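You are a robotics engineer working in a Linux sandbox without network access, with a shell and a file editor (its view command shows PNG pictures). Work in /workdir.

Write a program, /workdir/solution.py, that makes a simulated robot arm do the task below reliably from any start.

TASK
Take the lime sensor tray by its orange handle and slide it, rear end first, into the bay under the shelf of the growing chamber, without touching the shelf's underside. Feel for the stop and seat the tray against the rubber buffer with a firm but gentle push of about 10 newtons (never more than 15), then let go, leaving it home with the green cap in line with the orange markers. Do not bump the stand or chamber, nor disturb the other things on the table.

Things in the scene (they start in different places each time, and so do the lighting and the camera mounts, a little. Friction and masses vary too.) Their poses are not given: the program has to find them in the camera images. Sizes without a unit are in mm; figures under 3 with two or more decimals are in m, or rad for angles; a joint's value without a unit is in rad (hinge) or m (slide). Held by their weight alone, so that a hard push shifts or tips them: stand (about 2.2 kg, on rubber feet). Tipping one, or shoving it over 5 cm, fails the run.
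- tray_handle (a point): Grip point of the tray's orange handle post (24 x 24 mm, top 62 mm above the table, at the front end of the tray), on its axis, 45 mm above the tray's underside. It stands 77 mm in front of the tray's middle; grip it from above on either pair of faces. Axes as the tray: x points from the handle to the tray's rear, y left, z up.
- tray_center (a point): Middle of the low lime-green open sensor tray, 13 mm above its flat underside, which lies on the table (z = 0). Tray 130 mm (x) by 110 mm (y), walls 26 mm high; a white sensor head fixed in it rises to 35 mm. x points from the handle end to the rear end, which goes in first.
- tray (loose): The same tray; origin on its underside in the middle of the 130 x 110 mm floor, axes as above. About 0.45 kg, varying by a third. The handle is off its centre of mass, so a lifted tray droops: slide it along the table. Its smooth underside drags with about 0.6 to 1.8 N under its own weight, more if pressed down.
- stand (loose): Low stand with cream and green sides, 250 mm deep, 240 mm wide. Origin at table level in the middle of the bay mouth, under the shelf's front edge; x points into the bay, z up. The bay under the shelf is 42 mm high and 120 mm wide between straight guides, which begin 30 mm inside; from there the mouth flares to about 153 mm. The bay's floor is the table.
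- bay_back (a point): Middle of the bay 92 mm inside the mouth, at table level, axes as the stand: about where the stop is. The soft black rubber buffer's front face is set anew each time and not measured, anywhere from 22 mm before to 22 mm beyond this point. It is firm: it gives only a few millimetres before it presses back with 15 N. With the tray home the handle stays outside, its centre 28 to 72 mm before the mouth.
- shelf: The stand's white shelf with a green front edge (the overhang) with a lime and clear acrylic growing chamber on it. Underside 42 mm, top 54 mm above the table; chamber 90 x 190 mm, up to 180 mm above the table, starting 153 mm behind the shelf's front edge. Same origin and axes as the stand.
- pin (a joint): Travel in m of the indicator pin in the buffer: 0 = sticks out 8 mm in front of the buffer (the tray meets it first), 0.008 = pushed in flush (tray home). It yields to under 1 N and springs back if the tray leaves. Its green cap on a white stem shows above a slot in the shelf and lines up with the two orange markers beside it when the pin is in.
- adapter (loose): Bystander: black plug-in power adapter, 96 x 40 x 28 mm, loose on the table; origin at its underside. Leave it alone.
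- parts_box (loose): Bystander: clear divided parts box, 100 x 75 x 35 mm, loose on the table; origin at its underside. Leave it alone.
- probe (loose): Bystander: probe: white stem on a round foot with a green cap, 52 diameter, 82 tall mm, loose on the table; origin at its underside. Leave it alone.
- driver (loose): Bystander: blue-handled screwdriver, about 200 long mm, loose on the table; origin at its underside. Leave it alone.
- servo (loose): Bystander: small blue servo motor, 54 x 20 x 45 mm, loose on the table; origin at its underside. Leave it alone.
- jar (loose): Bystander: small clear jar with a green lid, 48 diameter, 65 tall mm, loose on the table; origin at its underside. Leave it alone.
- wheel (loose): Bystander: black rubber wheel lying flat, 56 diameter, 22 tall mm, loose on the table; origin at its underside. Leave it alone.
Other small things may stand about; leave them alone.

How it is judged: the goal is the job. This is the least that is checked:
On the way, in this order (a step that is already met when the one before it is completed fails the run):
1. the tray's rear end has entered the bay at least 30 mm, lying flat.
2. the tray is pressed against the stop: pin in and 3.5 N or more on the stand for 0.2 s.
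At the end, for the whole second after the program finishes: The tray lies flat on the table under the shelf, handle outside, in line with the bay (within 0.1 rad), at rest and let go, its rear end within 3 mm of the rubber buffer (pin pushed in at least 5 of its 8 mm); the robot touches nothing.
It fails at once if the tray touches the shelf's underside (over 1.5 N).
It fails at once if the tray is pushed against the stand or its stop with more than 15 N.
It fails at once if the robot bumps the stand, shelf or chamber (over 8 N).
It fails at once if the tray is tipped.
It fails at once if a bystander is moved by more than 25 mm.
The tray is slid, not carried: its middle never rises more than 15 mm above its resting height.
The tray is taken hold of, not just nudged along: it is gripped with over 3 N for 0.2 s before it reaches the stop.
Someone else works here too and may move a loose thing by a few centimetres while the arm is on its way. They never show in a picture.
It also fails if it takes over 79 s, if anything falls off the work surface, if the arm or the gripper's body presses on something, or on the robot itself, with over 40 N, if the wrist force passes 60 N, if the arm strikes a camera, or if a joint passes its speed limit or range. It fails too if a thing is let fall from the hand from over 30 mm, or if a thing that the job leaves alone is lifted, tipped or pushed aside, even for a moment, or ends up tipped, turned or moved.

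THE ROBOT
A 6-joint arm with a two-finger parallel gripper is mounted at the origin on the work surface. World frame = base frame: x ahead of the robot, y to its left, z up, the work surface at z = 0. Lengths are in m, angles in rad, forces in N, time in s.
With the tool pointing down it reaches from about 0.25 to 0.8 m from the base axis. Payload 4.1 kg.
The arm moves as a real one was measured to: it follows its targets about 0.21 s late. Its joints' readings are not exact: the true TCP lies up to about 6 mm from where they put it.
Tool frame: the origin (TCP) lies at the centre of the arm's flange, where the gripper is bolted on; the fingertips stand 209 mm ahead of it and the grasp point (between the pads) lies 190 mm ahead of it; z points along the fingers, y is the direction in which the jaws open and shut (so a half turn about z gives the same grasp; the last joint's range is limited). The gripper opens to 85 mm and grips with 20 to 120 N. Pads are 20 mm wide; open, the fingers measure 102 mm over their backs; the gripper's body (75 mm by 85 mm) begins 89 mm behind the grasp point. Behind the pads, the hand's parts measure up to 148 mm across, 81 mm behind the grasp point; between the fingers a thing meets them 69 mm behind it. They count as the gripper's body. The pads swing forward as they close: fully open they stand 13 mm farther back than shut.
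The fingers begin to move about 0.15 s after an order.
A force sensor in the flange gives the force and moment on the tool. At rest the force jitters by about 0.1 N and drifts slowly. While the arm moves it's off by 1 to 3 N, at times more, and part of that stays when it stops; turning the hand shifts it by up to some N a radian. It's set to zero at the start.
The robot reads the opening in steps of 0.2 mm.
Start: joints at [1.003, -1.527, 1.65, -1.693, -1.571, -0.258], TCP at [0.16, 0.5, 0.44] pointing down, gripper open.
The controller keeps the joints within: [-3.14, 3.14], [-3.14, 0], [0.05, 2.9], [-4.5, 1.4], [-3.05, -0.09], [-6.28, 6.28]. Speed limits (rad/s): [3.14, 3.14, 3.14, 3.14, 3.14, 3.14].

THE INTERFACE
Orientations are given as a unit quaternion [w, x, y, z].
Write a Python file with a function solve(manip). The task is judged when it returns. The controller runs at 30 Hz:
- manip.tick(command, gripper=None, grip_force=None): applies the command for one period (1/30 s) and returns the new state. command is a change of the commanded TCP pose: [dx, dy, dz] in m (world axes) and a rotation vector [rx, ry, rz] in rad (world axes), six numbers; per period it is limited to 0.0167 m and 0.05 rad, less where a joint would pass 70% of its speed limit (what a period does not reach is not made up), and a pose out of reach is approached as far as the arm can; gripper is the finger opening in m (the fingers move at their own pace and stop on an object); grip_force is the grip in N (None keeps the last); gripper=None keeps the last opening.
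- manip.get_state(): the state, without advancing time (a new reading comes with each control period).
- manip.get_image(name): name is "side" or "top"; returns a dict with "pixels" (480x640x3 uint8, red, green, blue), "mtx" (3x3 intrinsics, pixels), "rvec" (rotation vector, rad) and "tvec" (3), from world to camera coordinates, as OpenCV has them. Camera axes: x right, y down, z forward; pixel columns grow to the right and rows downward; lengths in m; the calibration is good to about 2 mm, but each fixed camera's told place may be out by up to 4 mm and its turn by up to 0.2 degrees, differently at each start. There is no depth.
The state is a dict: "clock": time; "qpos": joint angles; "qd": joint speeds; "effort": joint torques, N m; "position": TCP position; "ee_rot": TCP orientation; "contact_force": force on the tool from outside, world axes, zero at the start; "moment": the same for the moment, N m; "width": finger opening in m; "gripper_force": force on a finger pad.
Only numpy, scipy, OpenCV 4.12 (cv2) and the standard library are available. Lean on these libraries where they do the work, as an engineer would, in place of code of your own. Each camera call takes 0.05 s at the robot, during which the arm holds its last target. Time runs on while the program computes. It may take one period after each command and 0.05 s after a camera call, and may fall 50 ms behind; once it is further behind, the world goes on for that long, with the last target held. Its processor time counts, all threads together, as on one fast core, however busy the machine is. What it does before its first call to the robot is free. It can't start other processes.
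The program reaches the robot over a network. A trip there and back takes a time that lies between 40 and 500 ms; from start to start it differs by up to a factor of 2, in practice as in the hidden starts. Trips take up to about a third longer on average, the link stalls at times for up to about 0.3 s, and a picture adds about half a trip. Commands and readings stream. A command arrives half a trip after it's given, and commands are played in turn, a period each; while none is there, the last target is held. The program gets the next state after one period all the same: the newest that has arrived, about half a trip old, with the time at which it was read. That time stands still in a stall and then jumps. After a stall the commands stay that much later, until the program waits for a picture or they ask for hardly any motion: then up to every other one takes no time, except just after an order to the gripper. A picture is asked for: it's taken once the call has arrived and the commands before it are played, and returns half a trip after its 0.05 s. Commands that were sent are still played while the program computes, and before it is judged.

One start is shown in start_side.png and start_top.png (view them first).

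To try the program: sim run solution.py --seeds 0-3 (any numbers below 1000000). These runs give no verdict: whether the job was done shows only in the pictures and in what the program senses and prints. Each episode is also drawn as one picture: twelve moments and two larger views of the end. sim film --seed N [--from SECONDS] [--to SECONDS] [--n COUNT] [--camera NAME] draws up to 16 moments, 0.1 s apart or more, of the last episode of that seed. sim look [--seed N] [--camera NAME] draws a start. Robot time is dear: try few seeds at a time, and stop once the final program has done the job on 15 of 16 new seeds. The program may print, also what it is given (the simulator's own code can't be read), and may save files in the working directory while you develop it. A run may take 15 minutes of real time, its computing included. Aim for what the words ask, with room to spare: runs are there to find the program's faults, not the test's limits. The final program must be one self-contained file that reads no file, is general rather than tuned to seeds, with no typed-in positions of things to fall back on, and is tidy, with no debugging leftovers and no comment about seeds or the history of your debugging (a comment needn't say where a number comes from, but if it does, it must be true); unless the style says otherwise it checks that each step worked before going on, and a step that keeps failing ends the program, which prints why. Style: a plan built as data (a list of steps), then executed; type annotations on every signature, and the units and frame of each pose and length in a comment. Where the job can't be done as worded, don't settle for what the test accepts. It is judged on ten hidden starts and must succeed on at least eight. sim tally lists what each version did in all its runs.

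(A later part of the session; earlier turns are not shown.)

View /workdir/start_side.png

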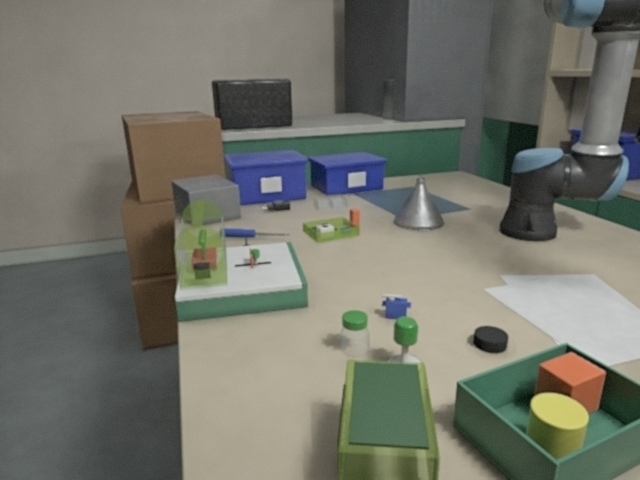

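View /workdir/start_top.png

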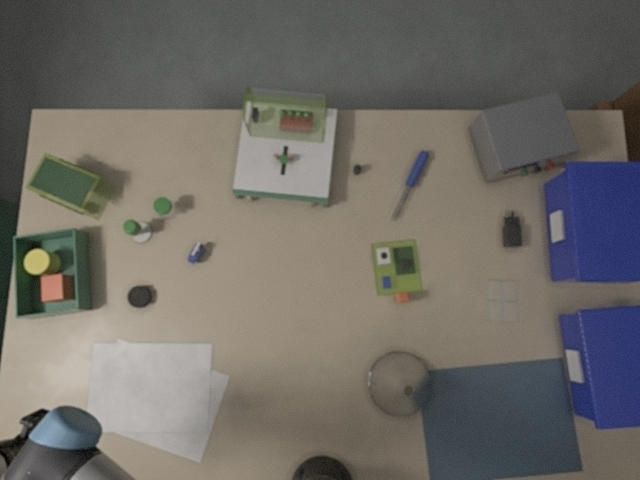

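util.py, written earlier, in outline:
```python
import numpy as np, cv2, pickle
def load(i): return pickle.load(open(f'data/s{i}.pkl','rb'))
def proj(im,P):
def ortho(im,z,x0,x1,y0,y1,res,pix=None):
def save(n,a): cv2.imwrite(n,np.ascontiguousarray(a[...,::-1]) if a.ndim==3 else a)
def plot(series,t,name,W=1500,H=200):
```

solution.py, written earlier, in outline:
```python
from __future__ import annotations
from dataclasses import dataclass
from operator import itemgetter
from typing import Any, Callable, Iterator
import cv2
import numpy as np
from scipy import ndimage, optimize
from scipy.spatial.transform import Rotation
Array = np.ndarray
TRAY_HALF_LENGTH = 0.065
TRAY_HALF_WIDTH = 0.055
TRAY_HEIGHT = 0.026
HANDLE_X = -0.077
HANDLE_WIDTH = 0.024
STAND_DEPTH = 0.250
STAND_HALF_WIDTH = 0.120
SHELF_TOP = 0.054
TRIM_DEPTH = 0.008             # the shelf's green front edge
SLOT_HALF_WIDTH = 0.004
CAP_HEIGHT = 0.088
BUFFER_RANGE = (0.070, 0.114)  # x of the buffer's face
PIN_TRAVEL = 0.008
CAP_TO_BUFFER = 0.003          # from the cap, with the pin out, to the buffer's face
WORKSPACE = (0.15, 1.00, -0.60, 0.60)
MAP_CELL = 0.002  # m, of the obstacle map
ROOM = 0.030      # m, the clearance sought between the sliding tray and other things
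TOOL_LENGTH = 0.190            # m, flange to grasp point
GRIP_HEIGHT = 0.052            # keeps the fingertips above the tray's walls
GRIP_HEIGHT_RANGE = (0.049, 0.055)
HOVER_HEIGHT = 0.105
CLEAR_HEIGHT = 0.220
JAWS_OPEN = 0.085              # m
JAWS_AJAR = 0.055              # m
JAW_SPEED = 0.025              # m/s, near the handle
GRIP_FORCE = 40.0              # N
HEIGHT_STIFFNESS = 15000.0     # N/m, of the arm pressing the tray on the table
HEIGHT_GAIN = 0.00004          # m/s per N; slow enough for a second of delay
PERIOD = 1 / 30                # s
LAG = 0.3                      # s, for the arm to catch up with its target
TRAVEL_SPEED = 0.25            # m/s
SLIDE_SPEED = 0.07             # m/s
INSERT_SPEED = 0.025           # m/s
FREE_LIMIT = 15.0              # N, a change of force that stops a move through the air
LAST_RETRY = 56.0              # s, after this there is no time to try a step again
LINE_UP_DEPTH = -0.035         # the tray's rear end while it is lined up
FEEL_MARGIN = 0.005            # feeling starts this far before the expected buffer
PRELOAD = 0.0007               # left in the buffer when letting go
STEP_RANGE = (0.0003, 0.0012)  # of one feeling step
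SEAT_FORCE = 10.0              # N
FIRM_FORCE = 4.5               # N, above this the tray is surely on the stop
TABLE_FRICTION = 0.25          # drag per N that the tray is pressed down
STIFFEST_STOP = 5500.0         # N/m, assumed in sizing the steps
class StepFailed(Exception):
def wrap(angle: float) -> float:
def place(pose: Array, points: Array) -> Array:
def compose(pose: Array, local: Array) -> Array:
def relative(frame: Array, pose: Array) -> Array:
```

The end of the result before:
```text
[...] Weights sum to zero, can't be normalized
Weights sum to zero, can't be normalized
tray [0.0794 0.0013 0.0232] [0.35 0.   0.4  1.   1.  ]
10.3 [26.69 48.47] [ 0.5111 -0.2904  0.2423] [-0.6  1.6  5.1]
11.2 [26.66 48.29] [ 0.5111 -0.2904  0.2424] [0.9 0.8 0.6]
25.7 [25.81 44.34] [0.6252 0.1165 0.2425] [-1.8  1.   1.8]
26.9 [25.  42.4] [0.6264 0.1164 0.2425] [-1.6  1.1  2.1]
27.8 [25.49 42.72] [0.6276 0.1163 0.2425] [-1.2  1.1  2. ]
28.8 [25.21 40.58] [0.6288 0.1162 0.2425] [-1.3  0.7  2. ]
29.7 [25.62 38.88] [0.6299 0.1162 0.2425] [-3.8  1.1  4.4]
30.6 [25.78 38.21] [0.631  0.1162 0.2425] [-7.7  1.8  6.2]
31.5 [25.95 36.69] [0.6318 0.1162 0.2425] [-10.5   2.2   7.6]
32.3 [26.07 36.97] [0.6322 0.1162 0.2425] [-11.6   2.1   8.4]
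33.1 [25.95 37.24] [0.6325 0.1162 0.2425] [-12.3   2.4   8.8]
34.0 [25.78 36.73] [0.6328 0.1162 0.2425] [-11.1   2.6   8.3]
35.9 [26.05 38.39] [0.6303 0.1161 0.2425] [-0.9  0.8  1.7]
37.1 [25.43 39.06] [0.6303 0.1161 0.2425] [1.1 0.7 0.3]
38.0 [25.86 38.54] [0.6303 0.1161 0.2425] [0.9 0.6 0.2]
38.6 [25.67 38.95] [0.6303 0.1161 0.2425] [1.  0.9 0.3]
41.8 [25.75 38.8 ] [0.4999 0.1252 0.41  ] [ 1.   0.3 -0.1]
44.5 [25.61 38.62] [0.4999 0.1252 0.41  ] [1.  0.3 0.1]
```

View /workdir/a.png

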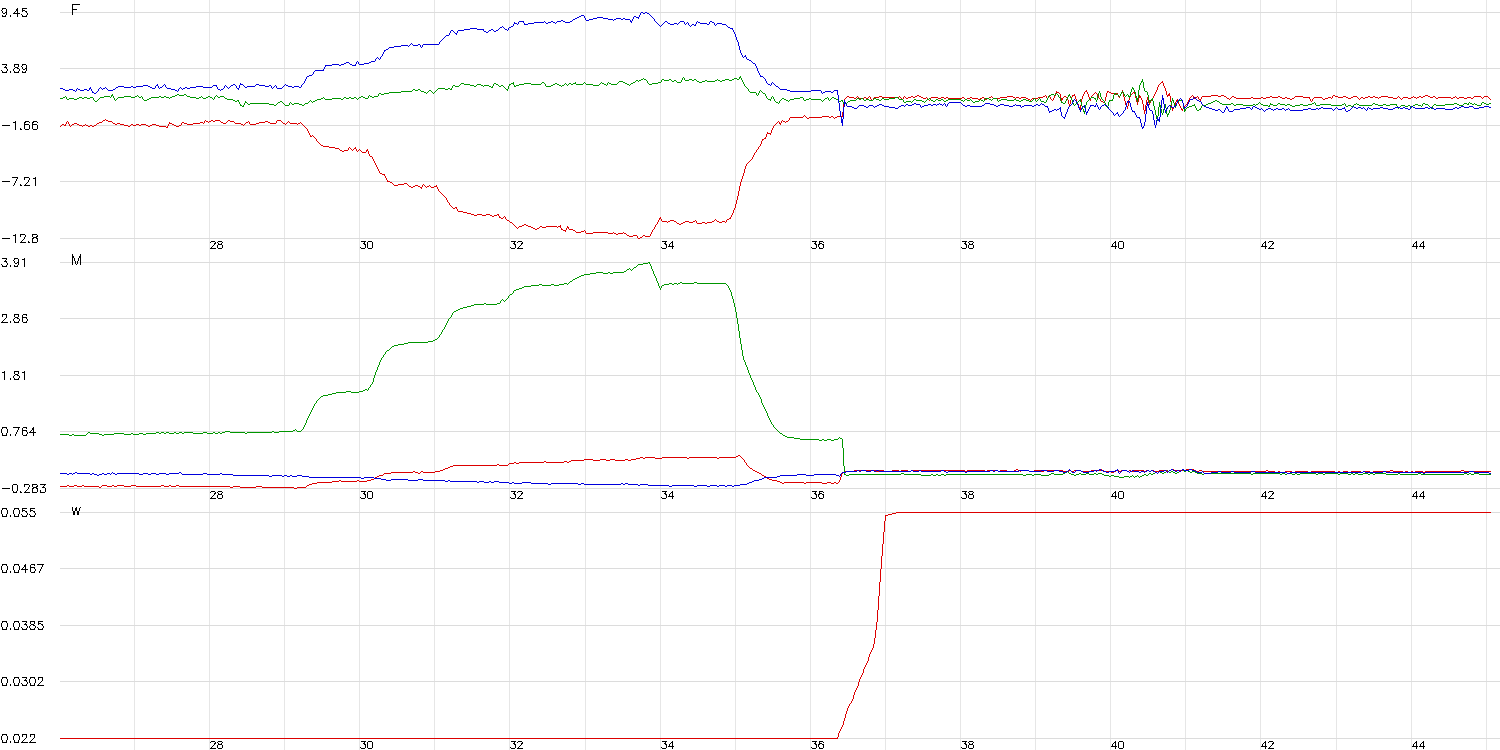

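```bash
cd /workdir; cat > t8.py <<'E'
from util import *
from solution import *
import glob
rows=[]
for f in ['3906639085','2912847570','2601640599','2917767912']:
    d,S=run(f'data/run_{f}.pkl'); T=[View(x[3]) for x in d['images'] if x[0]=='top']; st=locate(T[0],STAND,None); o=[]
    for v in (T[0],T[4],T[-1]):
        s=locate(v,STAND,st); c=v.colours(place(s,grid((0.05,0.13,-0.03,0.03),0.00025,CAP_HEIGHT)))
        x=find_cap(v,s); g=c@[-.2,1,-.8]
        for im in (np.clip(c*140,0,255),np.clip((g[...,None]+.2)*400*np.ones(3),0,255)):
            im=im.astype(np.uint8).copy(); cv2.circle(im,(120,int((x-.05)/.00025)),3,(255,0,0),-1); o.append(im[::-1,::-1])
    rows.append(np.hstack(o))
save('a.png',np.vstack(rows))
E
python3 t8.py
```

View /workdir/a.png

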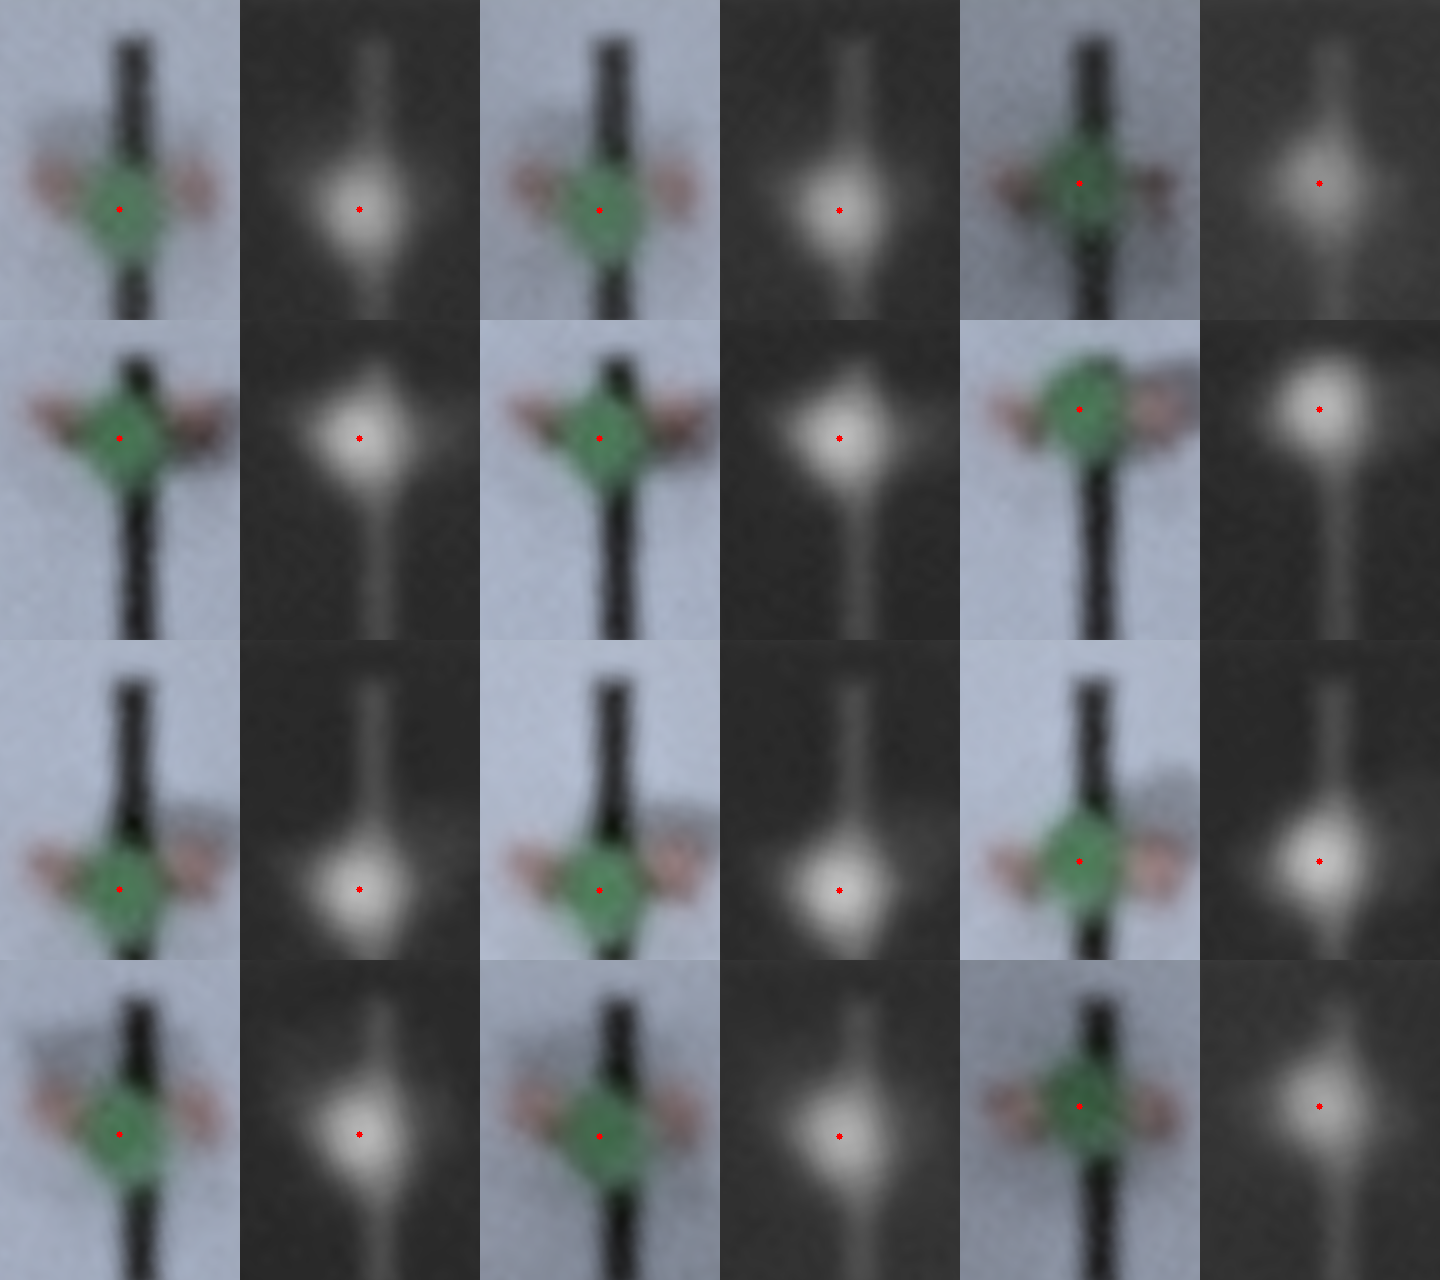

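```bash
cd /workdir; sim run solution.py --seeds 210-215 | grep -v -e ' s  ' -e printed; sim tally | tail -20
```

```text
seed 210: ran (40.38 s, 0.7 s of it while the program computed)
  peaks (forces smoothed over 0.04 s; joint_speed as a share of its limit): {'wrist_N': 11.82, 'joint_speed': 0.37}; upsets: ['tray was moved 23 mm at 4.8 s']
      least clearance on the route 34 mm
      tray +2.6 mm and -0.018 rad from the bay's axis
      tray +0.6 mm and +0.007 rad from the bay's axis
      held 6.3 N; buffer +0.8 mm from expected
      the stand began to slide, so the push was not raised to 10 N
      pin in by 7.6 mm; stand moved 0.8 mm
    Done: the tray is home.
seed 211: ran (40.53 s, 0.52 s of it while the program computed)
  peaks (forces smoothed over 0.04 s; joint_speed as a share of its limit): {'wrist_N': 17.91, 'joint_speed': 0.34}; upsets: ['tray was moved 22 mm at 4.6 s']
      least clearance on the route 30 mm
      tray -0.7 mm and -0.034 rad from the bay's axis
      tray +0.4 mm and -0.004 rad from the bay's axis
      held 10.0 N; buffer -0.6 mm from expected
      pin in by 7.9 mm; stand moved 0.1 mm
    Done: the tray is home.
seed 212: ran (37.71 s, 0.44 s of it while the program computed)
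  peaks (forces smoothed over 0.04 s; joint_speed as a share of its limit): {'wrist_N': 12.13, 'joint_speed': 0.37}
      least clearance on the route 34 mm
      tray +1.4 mm and -0.005 rad from the bay's axis
      held 6.6 N; buffer +0.1 mm from expected
      the stand began to slide, so the push was not raised to 10 N
      pin in by 8.2 mm; stand moved 1.1 mm
    Done: the tray is home.
seed 213: ran (39.28 s, 0.72 s of it while the program computed)
  peaks (forces smoothed over 0.04 s; joint_speed as a share of its limit): {'wrist_N': 16.4, 'joint_speed': 0.34}
      least clearance on the route 29 mm
      tray +1.8 mm and -0.002 rad from the bay's axis
      tray +1.1 mm and -0.001 rad from the bay's axis
      held 8.3 N; buffer -0.5 mm from expected
      the stand began to slide, so the push was not raised to 10 N
      pin in by 8.2 mm; stand moved 0.4 mm
    Done: the tray is home.
seed 214: ran (37.99 s, 0.42 s of it while the program computed)
  peaks (forces smoothed over 0.04 s; joint_speed as a share of its limit): {'wrist_N': 16.17, 'joint_speed': 0.33}; upsets: ['tray was moved 24 mm at 4.2 s']
      least clearance on the route 31 mm
      tray -2.3 mm and -0.011 rad from the bay's axis
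      tray +0.8 mm and +0.001 rad from the bay's axis
      held 8.5 N; buffer -1.2 mm from expected
      the stand began to slide, so the push was not raised to 10 N
      pin in by 7.6 mm; stand moved 0.5 mm
    Done: the tray is home.
seed 215: ran (38.53 s, 0.4 s of it while the program computed)
  peaks (forces smoothed over 0.04 s; joint_speed as a share of its limit): {'wrist_N': 15.15, 'joint_speed': 0.36}; upsets: ['tray was moved 25 mm at 3.9 s']
      least clearance on the route 30 mm
      tray +0.5 mm and +0.012 rad from the bay's axis
      held 8.2 N; buffer +0.2 mm from expected
      the stand began to slide, so the push was not raised to 10 N
      pin in by 7.7 mm; stand moved 0.5 mm
    Done: the tray is home.
seed 210 drawn, picture: /workdir/pics/film_74_210.png
seed 211 drawn, picture: /workdir/pics/film_74_211.png
seed 212 drawn, picture: /workdir/pics/film_74_212.png
seed 213 drawn, picture: /workdir/pics/film_74_213.png
seed 214 drawn, picture: /workdir/pics/film_74_214.png
seed 215 drawn, picture: /workdir/pics/film_74_215.png
6 run
version 1, cap.py: 8 runs, on seeds 0-7; peak wrist force 0 N, highest fall 0 mm, largest shift of a thing to be left alone 0 mm
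version 2, dev.py: 1 runs, on seeds 0; peak wrist force 22 N, highest fall 0 mm, largest shift of a thing to be left alone 0 mm
version 3, dev.py: 1 runs, on seeds 1; peak wrist force 14 N, highest fall 0 mm, largest shift of a thing to be left alone 0 mm
version 4, dev.py: 4 runs, on seeds 2-5; peak wrist force 17 N, highest fall 0 mm, largest shift of a thing to be left alone 0 mm
version 5, dev.py: 4 runs, on seeds 4-7; peak wrist force 16 N, highest fall 0 mm, largest shift of a thing to be left alone 0 mm
version 6, dev.py: 1 runs, on seeds 5; peak wrist force 9 N, highest fall 0 mm, largest shift of a thing to be left alone 0 mm
version 7, dev.py: 1 runs, on seeds 8; peak wrist force 17 N, highest fall 0 mm, largest shift of a thing to be left alone 0 mm
version 8, solution.py: 4 runs, on seeds 100-103; peak wrist force 15 N, highest fall 0 mm, largest shift of a thing to be left alone 0 mm
version 9, cap.py: 33 runs, on seeds 10-41,102; peak wrist force 0 N, highest fall 0 mm, largest shift of a thing to be left alone 0 mm
version 10, solution.py as it stands: 16 runs, on seeds 200-215; peak wrist force 18 N, highest fall 0 mm, largest shift of a thing to be left alone 0 mm
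version 11, dev.py: 1 runs, on seeds 206; peak wrist force 16 N, highest fall 0 mm, largest shift of a thing to be left alone 0 mm
```

View /workdir/pics/film_74_211.png

```bash
cd /workdir; python3 -c "
import cv2,glob,numpy as np
o=[]
for s in range(200,216):
    f=[x for x in glob.glob(f'pics/film_*_{s}.png') if 'film_68' not in x][0]
    o.append(cv2.resize(cv2.imread(f)[740:960,150:370],None,fx=1.8,fy=1.8,interpolation=cv2.INTER_CUBIC))
cv2.imwrite('a.png',np.vstack([np.hstack(o[i:i+4]) for i in range(0,16,4)]))"; sed -n 1,85p solution.py; grep -n -i -E 'dbg|seed|open\(' solution.py
```

View /workdir/a.png

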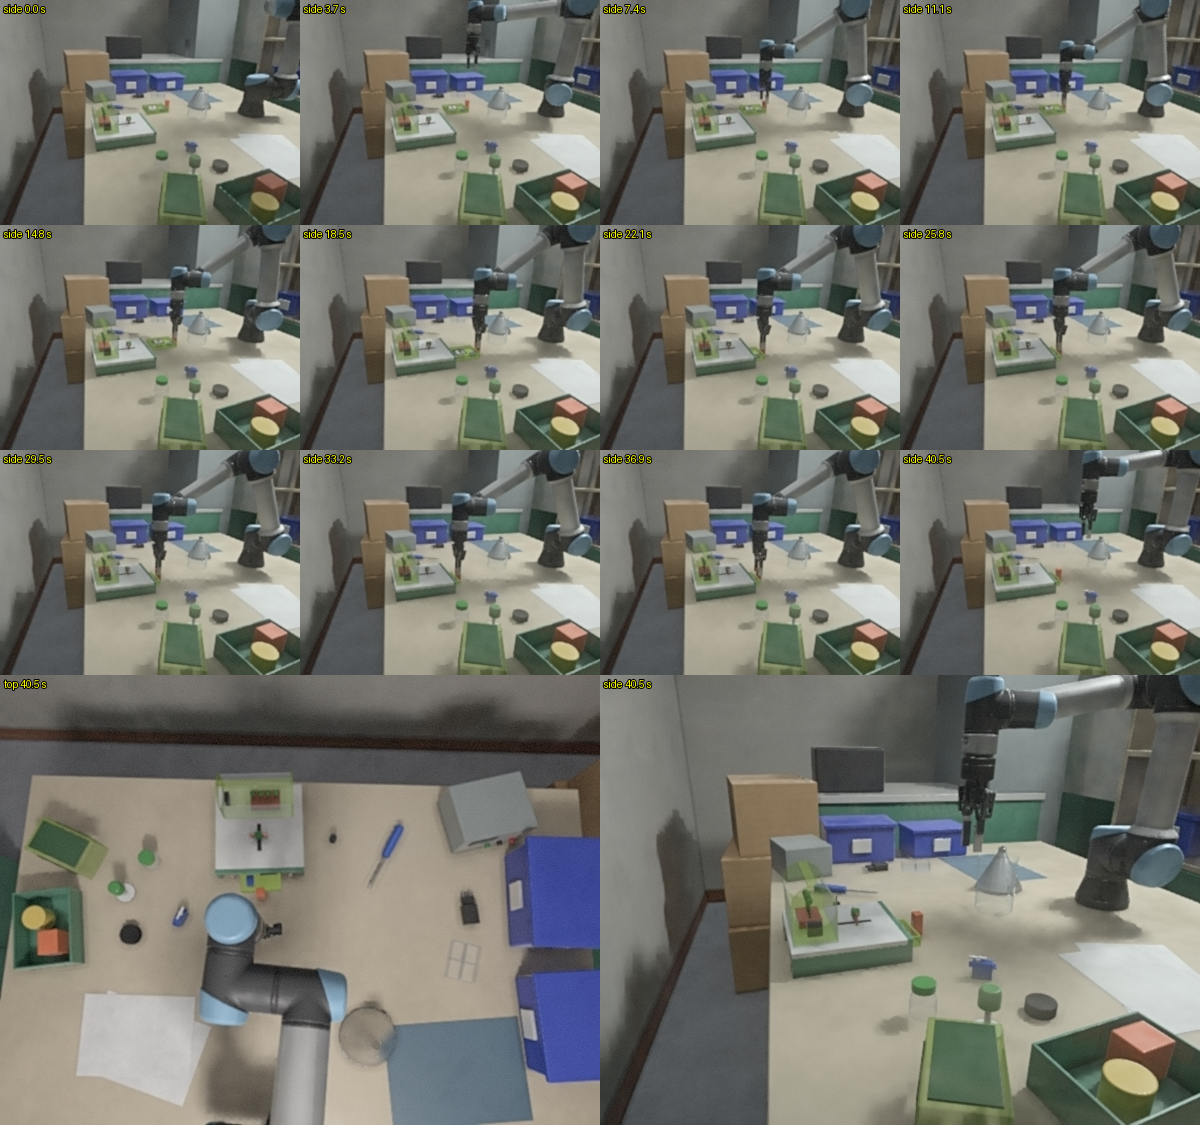

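```text
"""Slide the sensor tray into the bay under the shelf and seat it with about 10 N.

If the stand starts to slide on the table below 10 N, the push ends there and says so.

Units: m, rad, N, s. World frame: the robot's base, z up from the table.
Lengths written into the code are in m, speeds in m/s and force limits in N.
A flat pose is [x, y, yaw] in the world frame unless its comment says otherwise.
Tray frame: origin mid-floor, x from the handle to the rear. Stand frame: origin
in the middle of the bay mouth at table level, x into the bay. Both have y left.
"""
from __future__ import annotations

from dataclasses import dataclass
from operator import itemgetter
from typing import Any, Callable, Iterator

import cv2
import numpy as np
from scipy import ndimage, optimize
from scipy.spatial.transform import Rotation

Array = np.ndarray

# Tray, m, tray frame.
TRAY_HALF_LENGTH = 0.065
TRAY_HALF_WIDTH = 0.055
TRAY_HEIGHT = 0.026
HANDLE_X = -0.077
HANDLE_WIDTH = 0.024

# Stand, m, stand frame.
STAND_DEPTH = 0.250
STAND_HALF_WIDTH = 0.120
SHELF_TOP = 0.054
TRIM_DEPTH = 0.008             # the shelf's green front edge
SLOT_HALF_WIDTH = 0.004
CAP_HEIGHT = 0.088
BUFFER_RANGE = (0.070, 0.114)  # x of the buffer's face
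PIN_TRAVEL = 0.008
CAP_TO_BUFFER = 0.003          # from the cap, with the pin out, to the buffer's face

# The part of the table that is searched: (x min, x max, y min, y max), m, world frame.
WORKSPACE = (0.15, 1.00, -0.60, 0.60)
MAP_CELL = 0.002  # m, of the obstacle map
ROOM = 0.030      # m, the clearance sought between the sliding tray and other things

# Hand. Heights are of the grasp point above the table, m.
TOOL_LENGTH = 0.190            # m, flange to grasp point
GRIP_HEIGHT = 0.052            # keeps the fingertips above the tray's walls
GRIP_HEIGHT_RANGE = (0.049, 0.055)
HOVER_HEIGHT = 0.105
CLEAR_HEIGHT = 0.220
JAWS_OPEN = 0.085              # m
JAWS_AJAR = 0.055              # m
JAW_SPEED = 0.025              # m/s, near the handle
GRIP_FORCE = 40.0              # N
HEIGHT_STIFFNESS = 15000.0     # N/m, of the arm pressing the tray on the table
HEIGHT_GAIN = 0.00004          # m/s per N; slow enough for a second of delay

# Motion.
PERIOD = 1 / 30                # s
LAG = 0.3                      # s, for the arm to catch up with its target
TRAVEL_SPEED = 0.25            # m/s
SLIDE_SPEED = 0.07             # m/s
INSERT_SPEED = 0.025           # m/s
FREE_LIMIT = 15.0              # N, a change of force that stops a move through the air
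LAST_RETRY = 56.0              # s, after this there is no time to try a step again

# Seating. Lengths are along the stand's x axis, m.
LINE_UP_DEPTH = -0.035         # the tray's rear end while it is lined up
FEEL_MARGIN = 0.005            # feeling starts this far before the expected buffer
PRELOAD = 0.0007               # left in the buffer when letting go
STEP_RANGE = (0.0003, 0.0012)  # of one feeling step
SEAT_FORCE = 10.0              # N
FIRM_FORCE = 4.5               # N, above this the tray is surely on the stop
TABLE_FRICTION = 0.25          # drag per N that the tray is pressed down
STIFFEST_STOP = 5500.0         # N/m, assumed in sizing the steps


class StepFailed(Exception):
    """A step did not achieve what it should; the message says why."""


# ---------------------------------------------------------------- geometry
```

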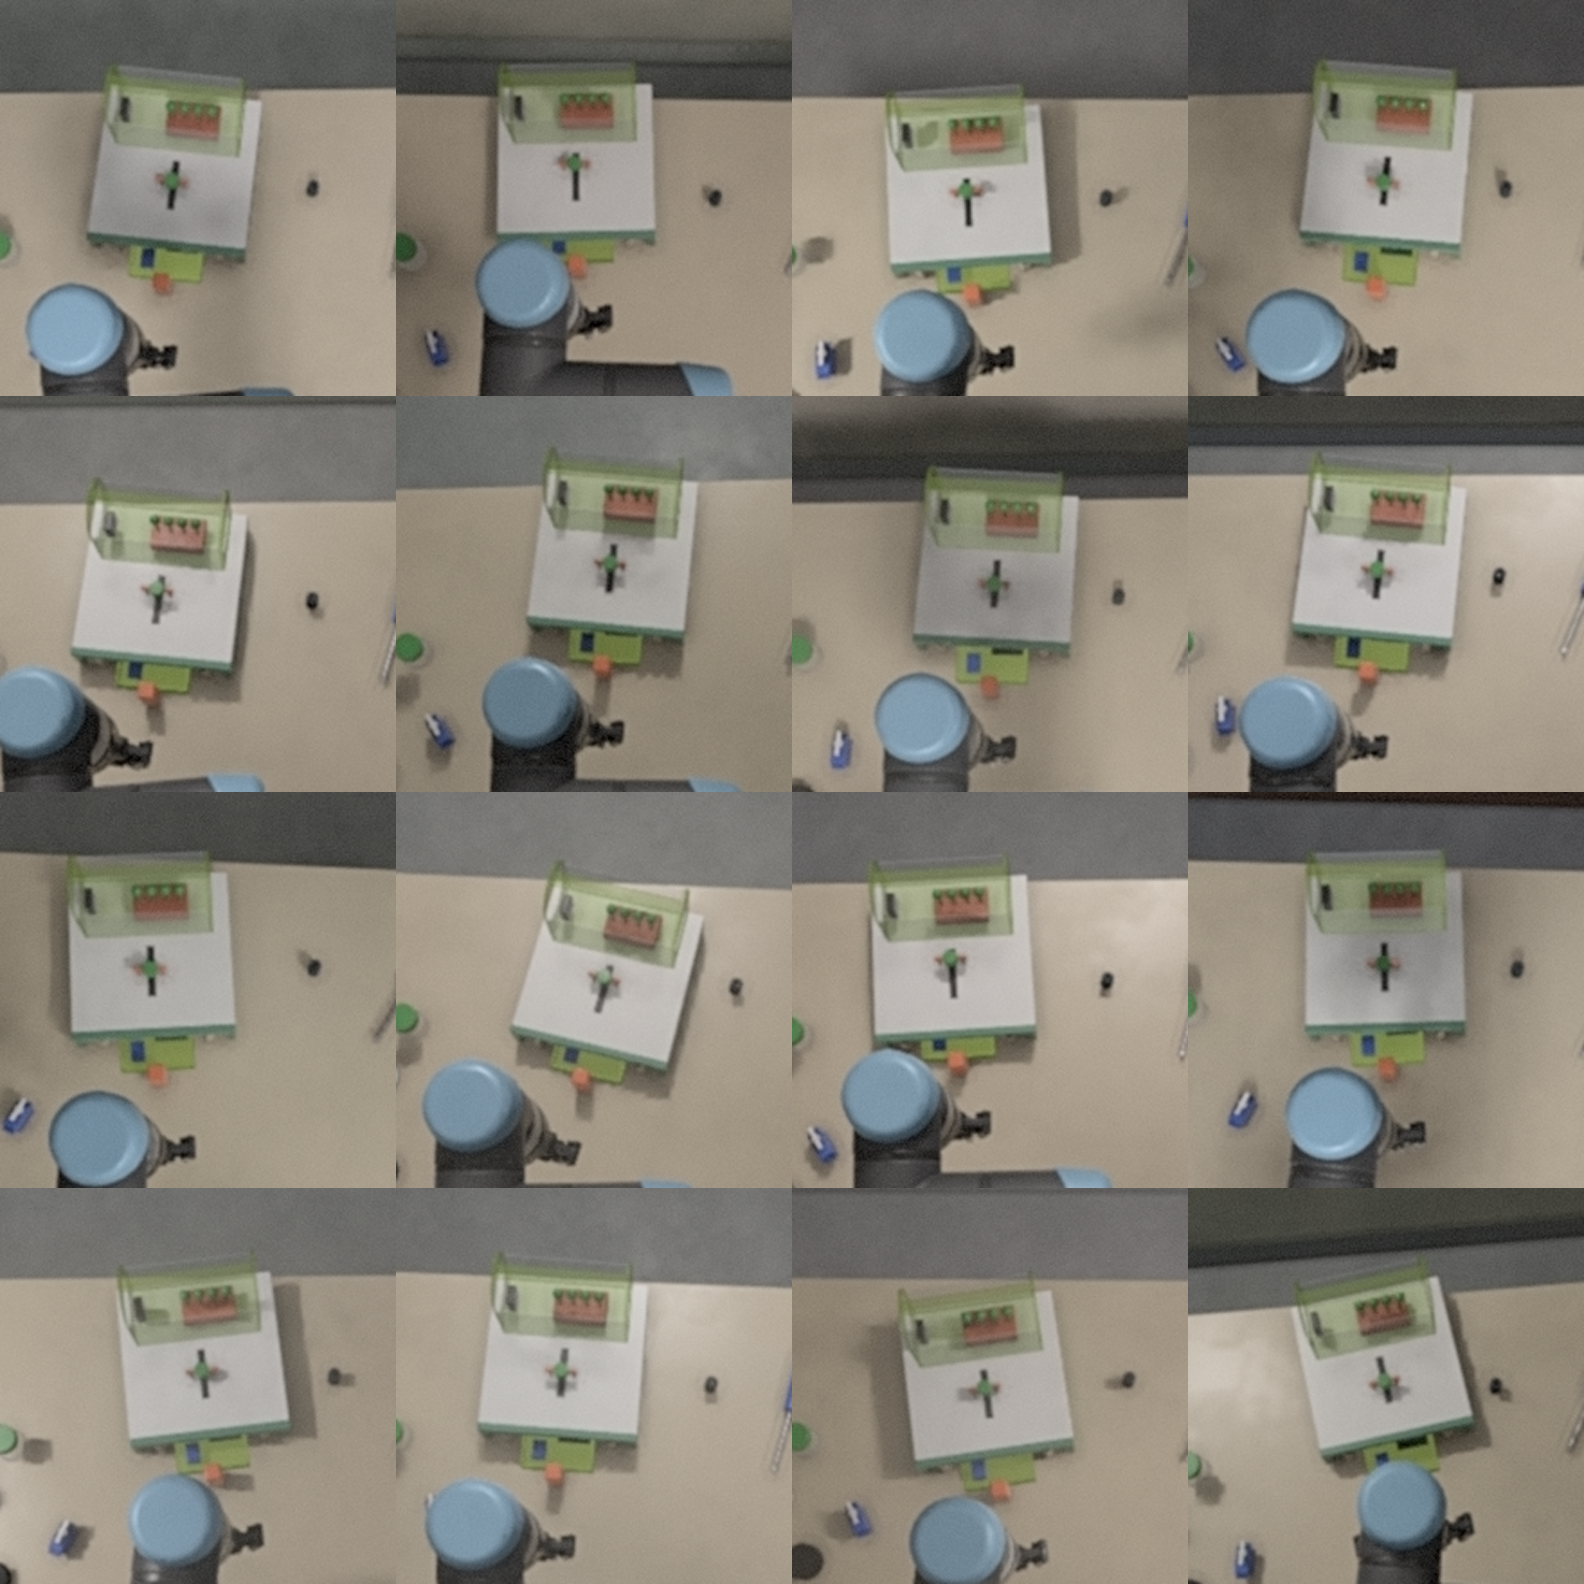

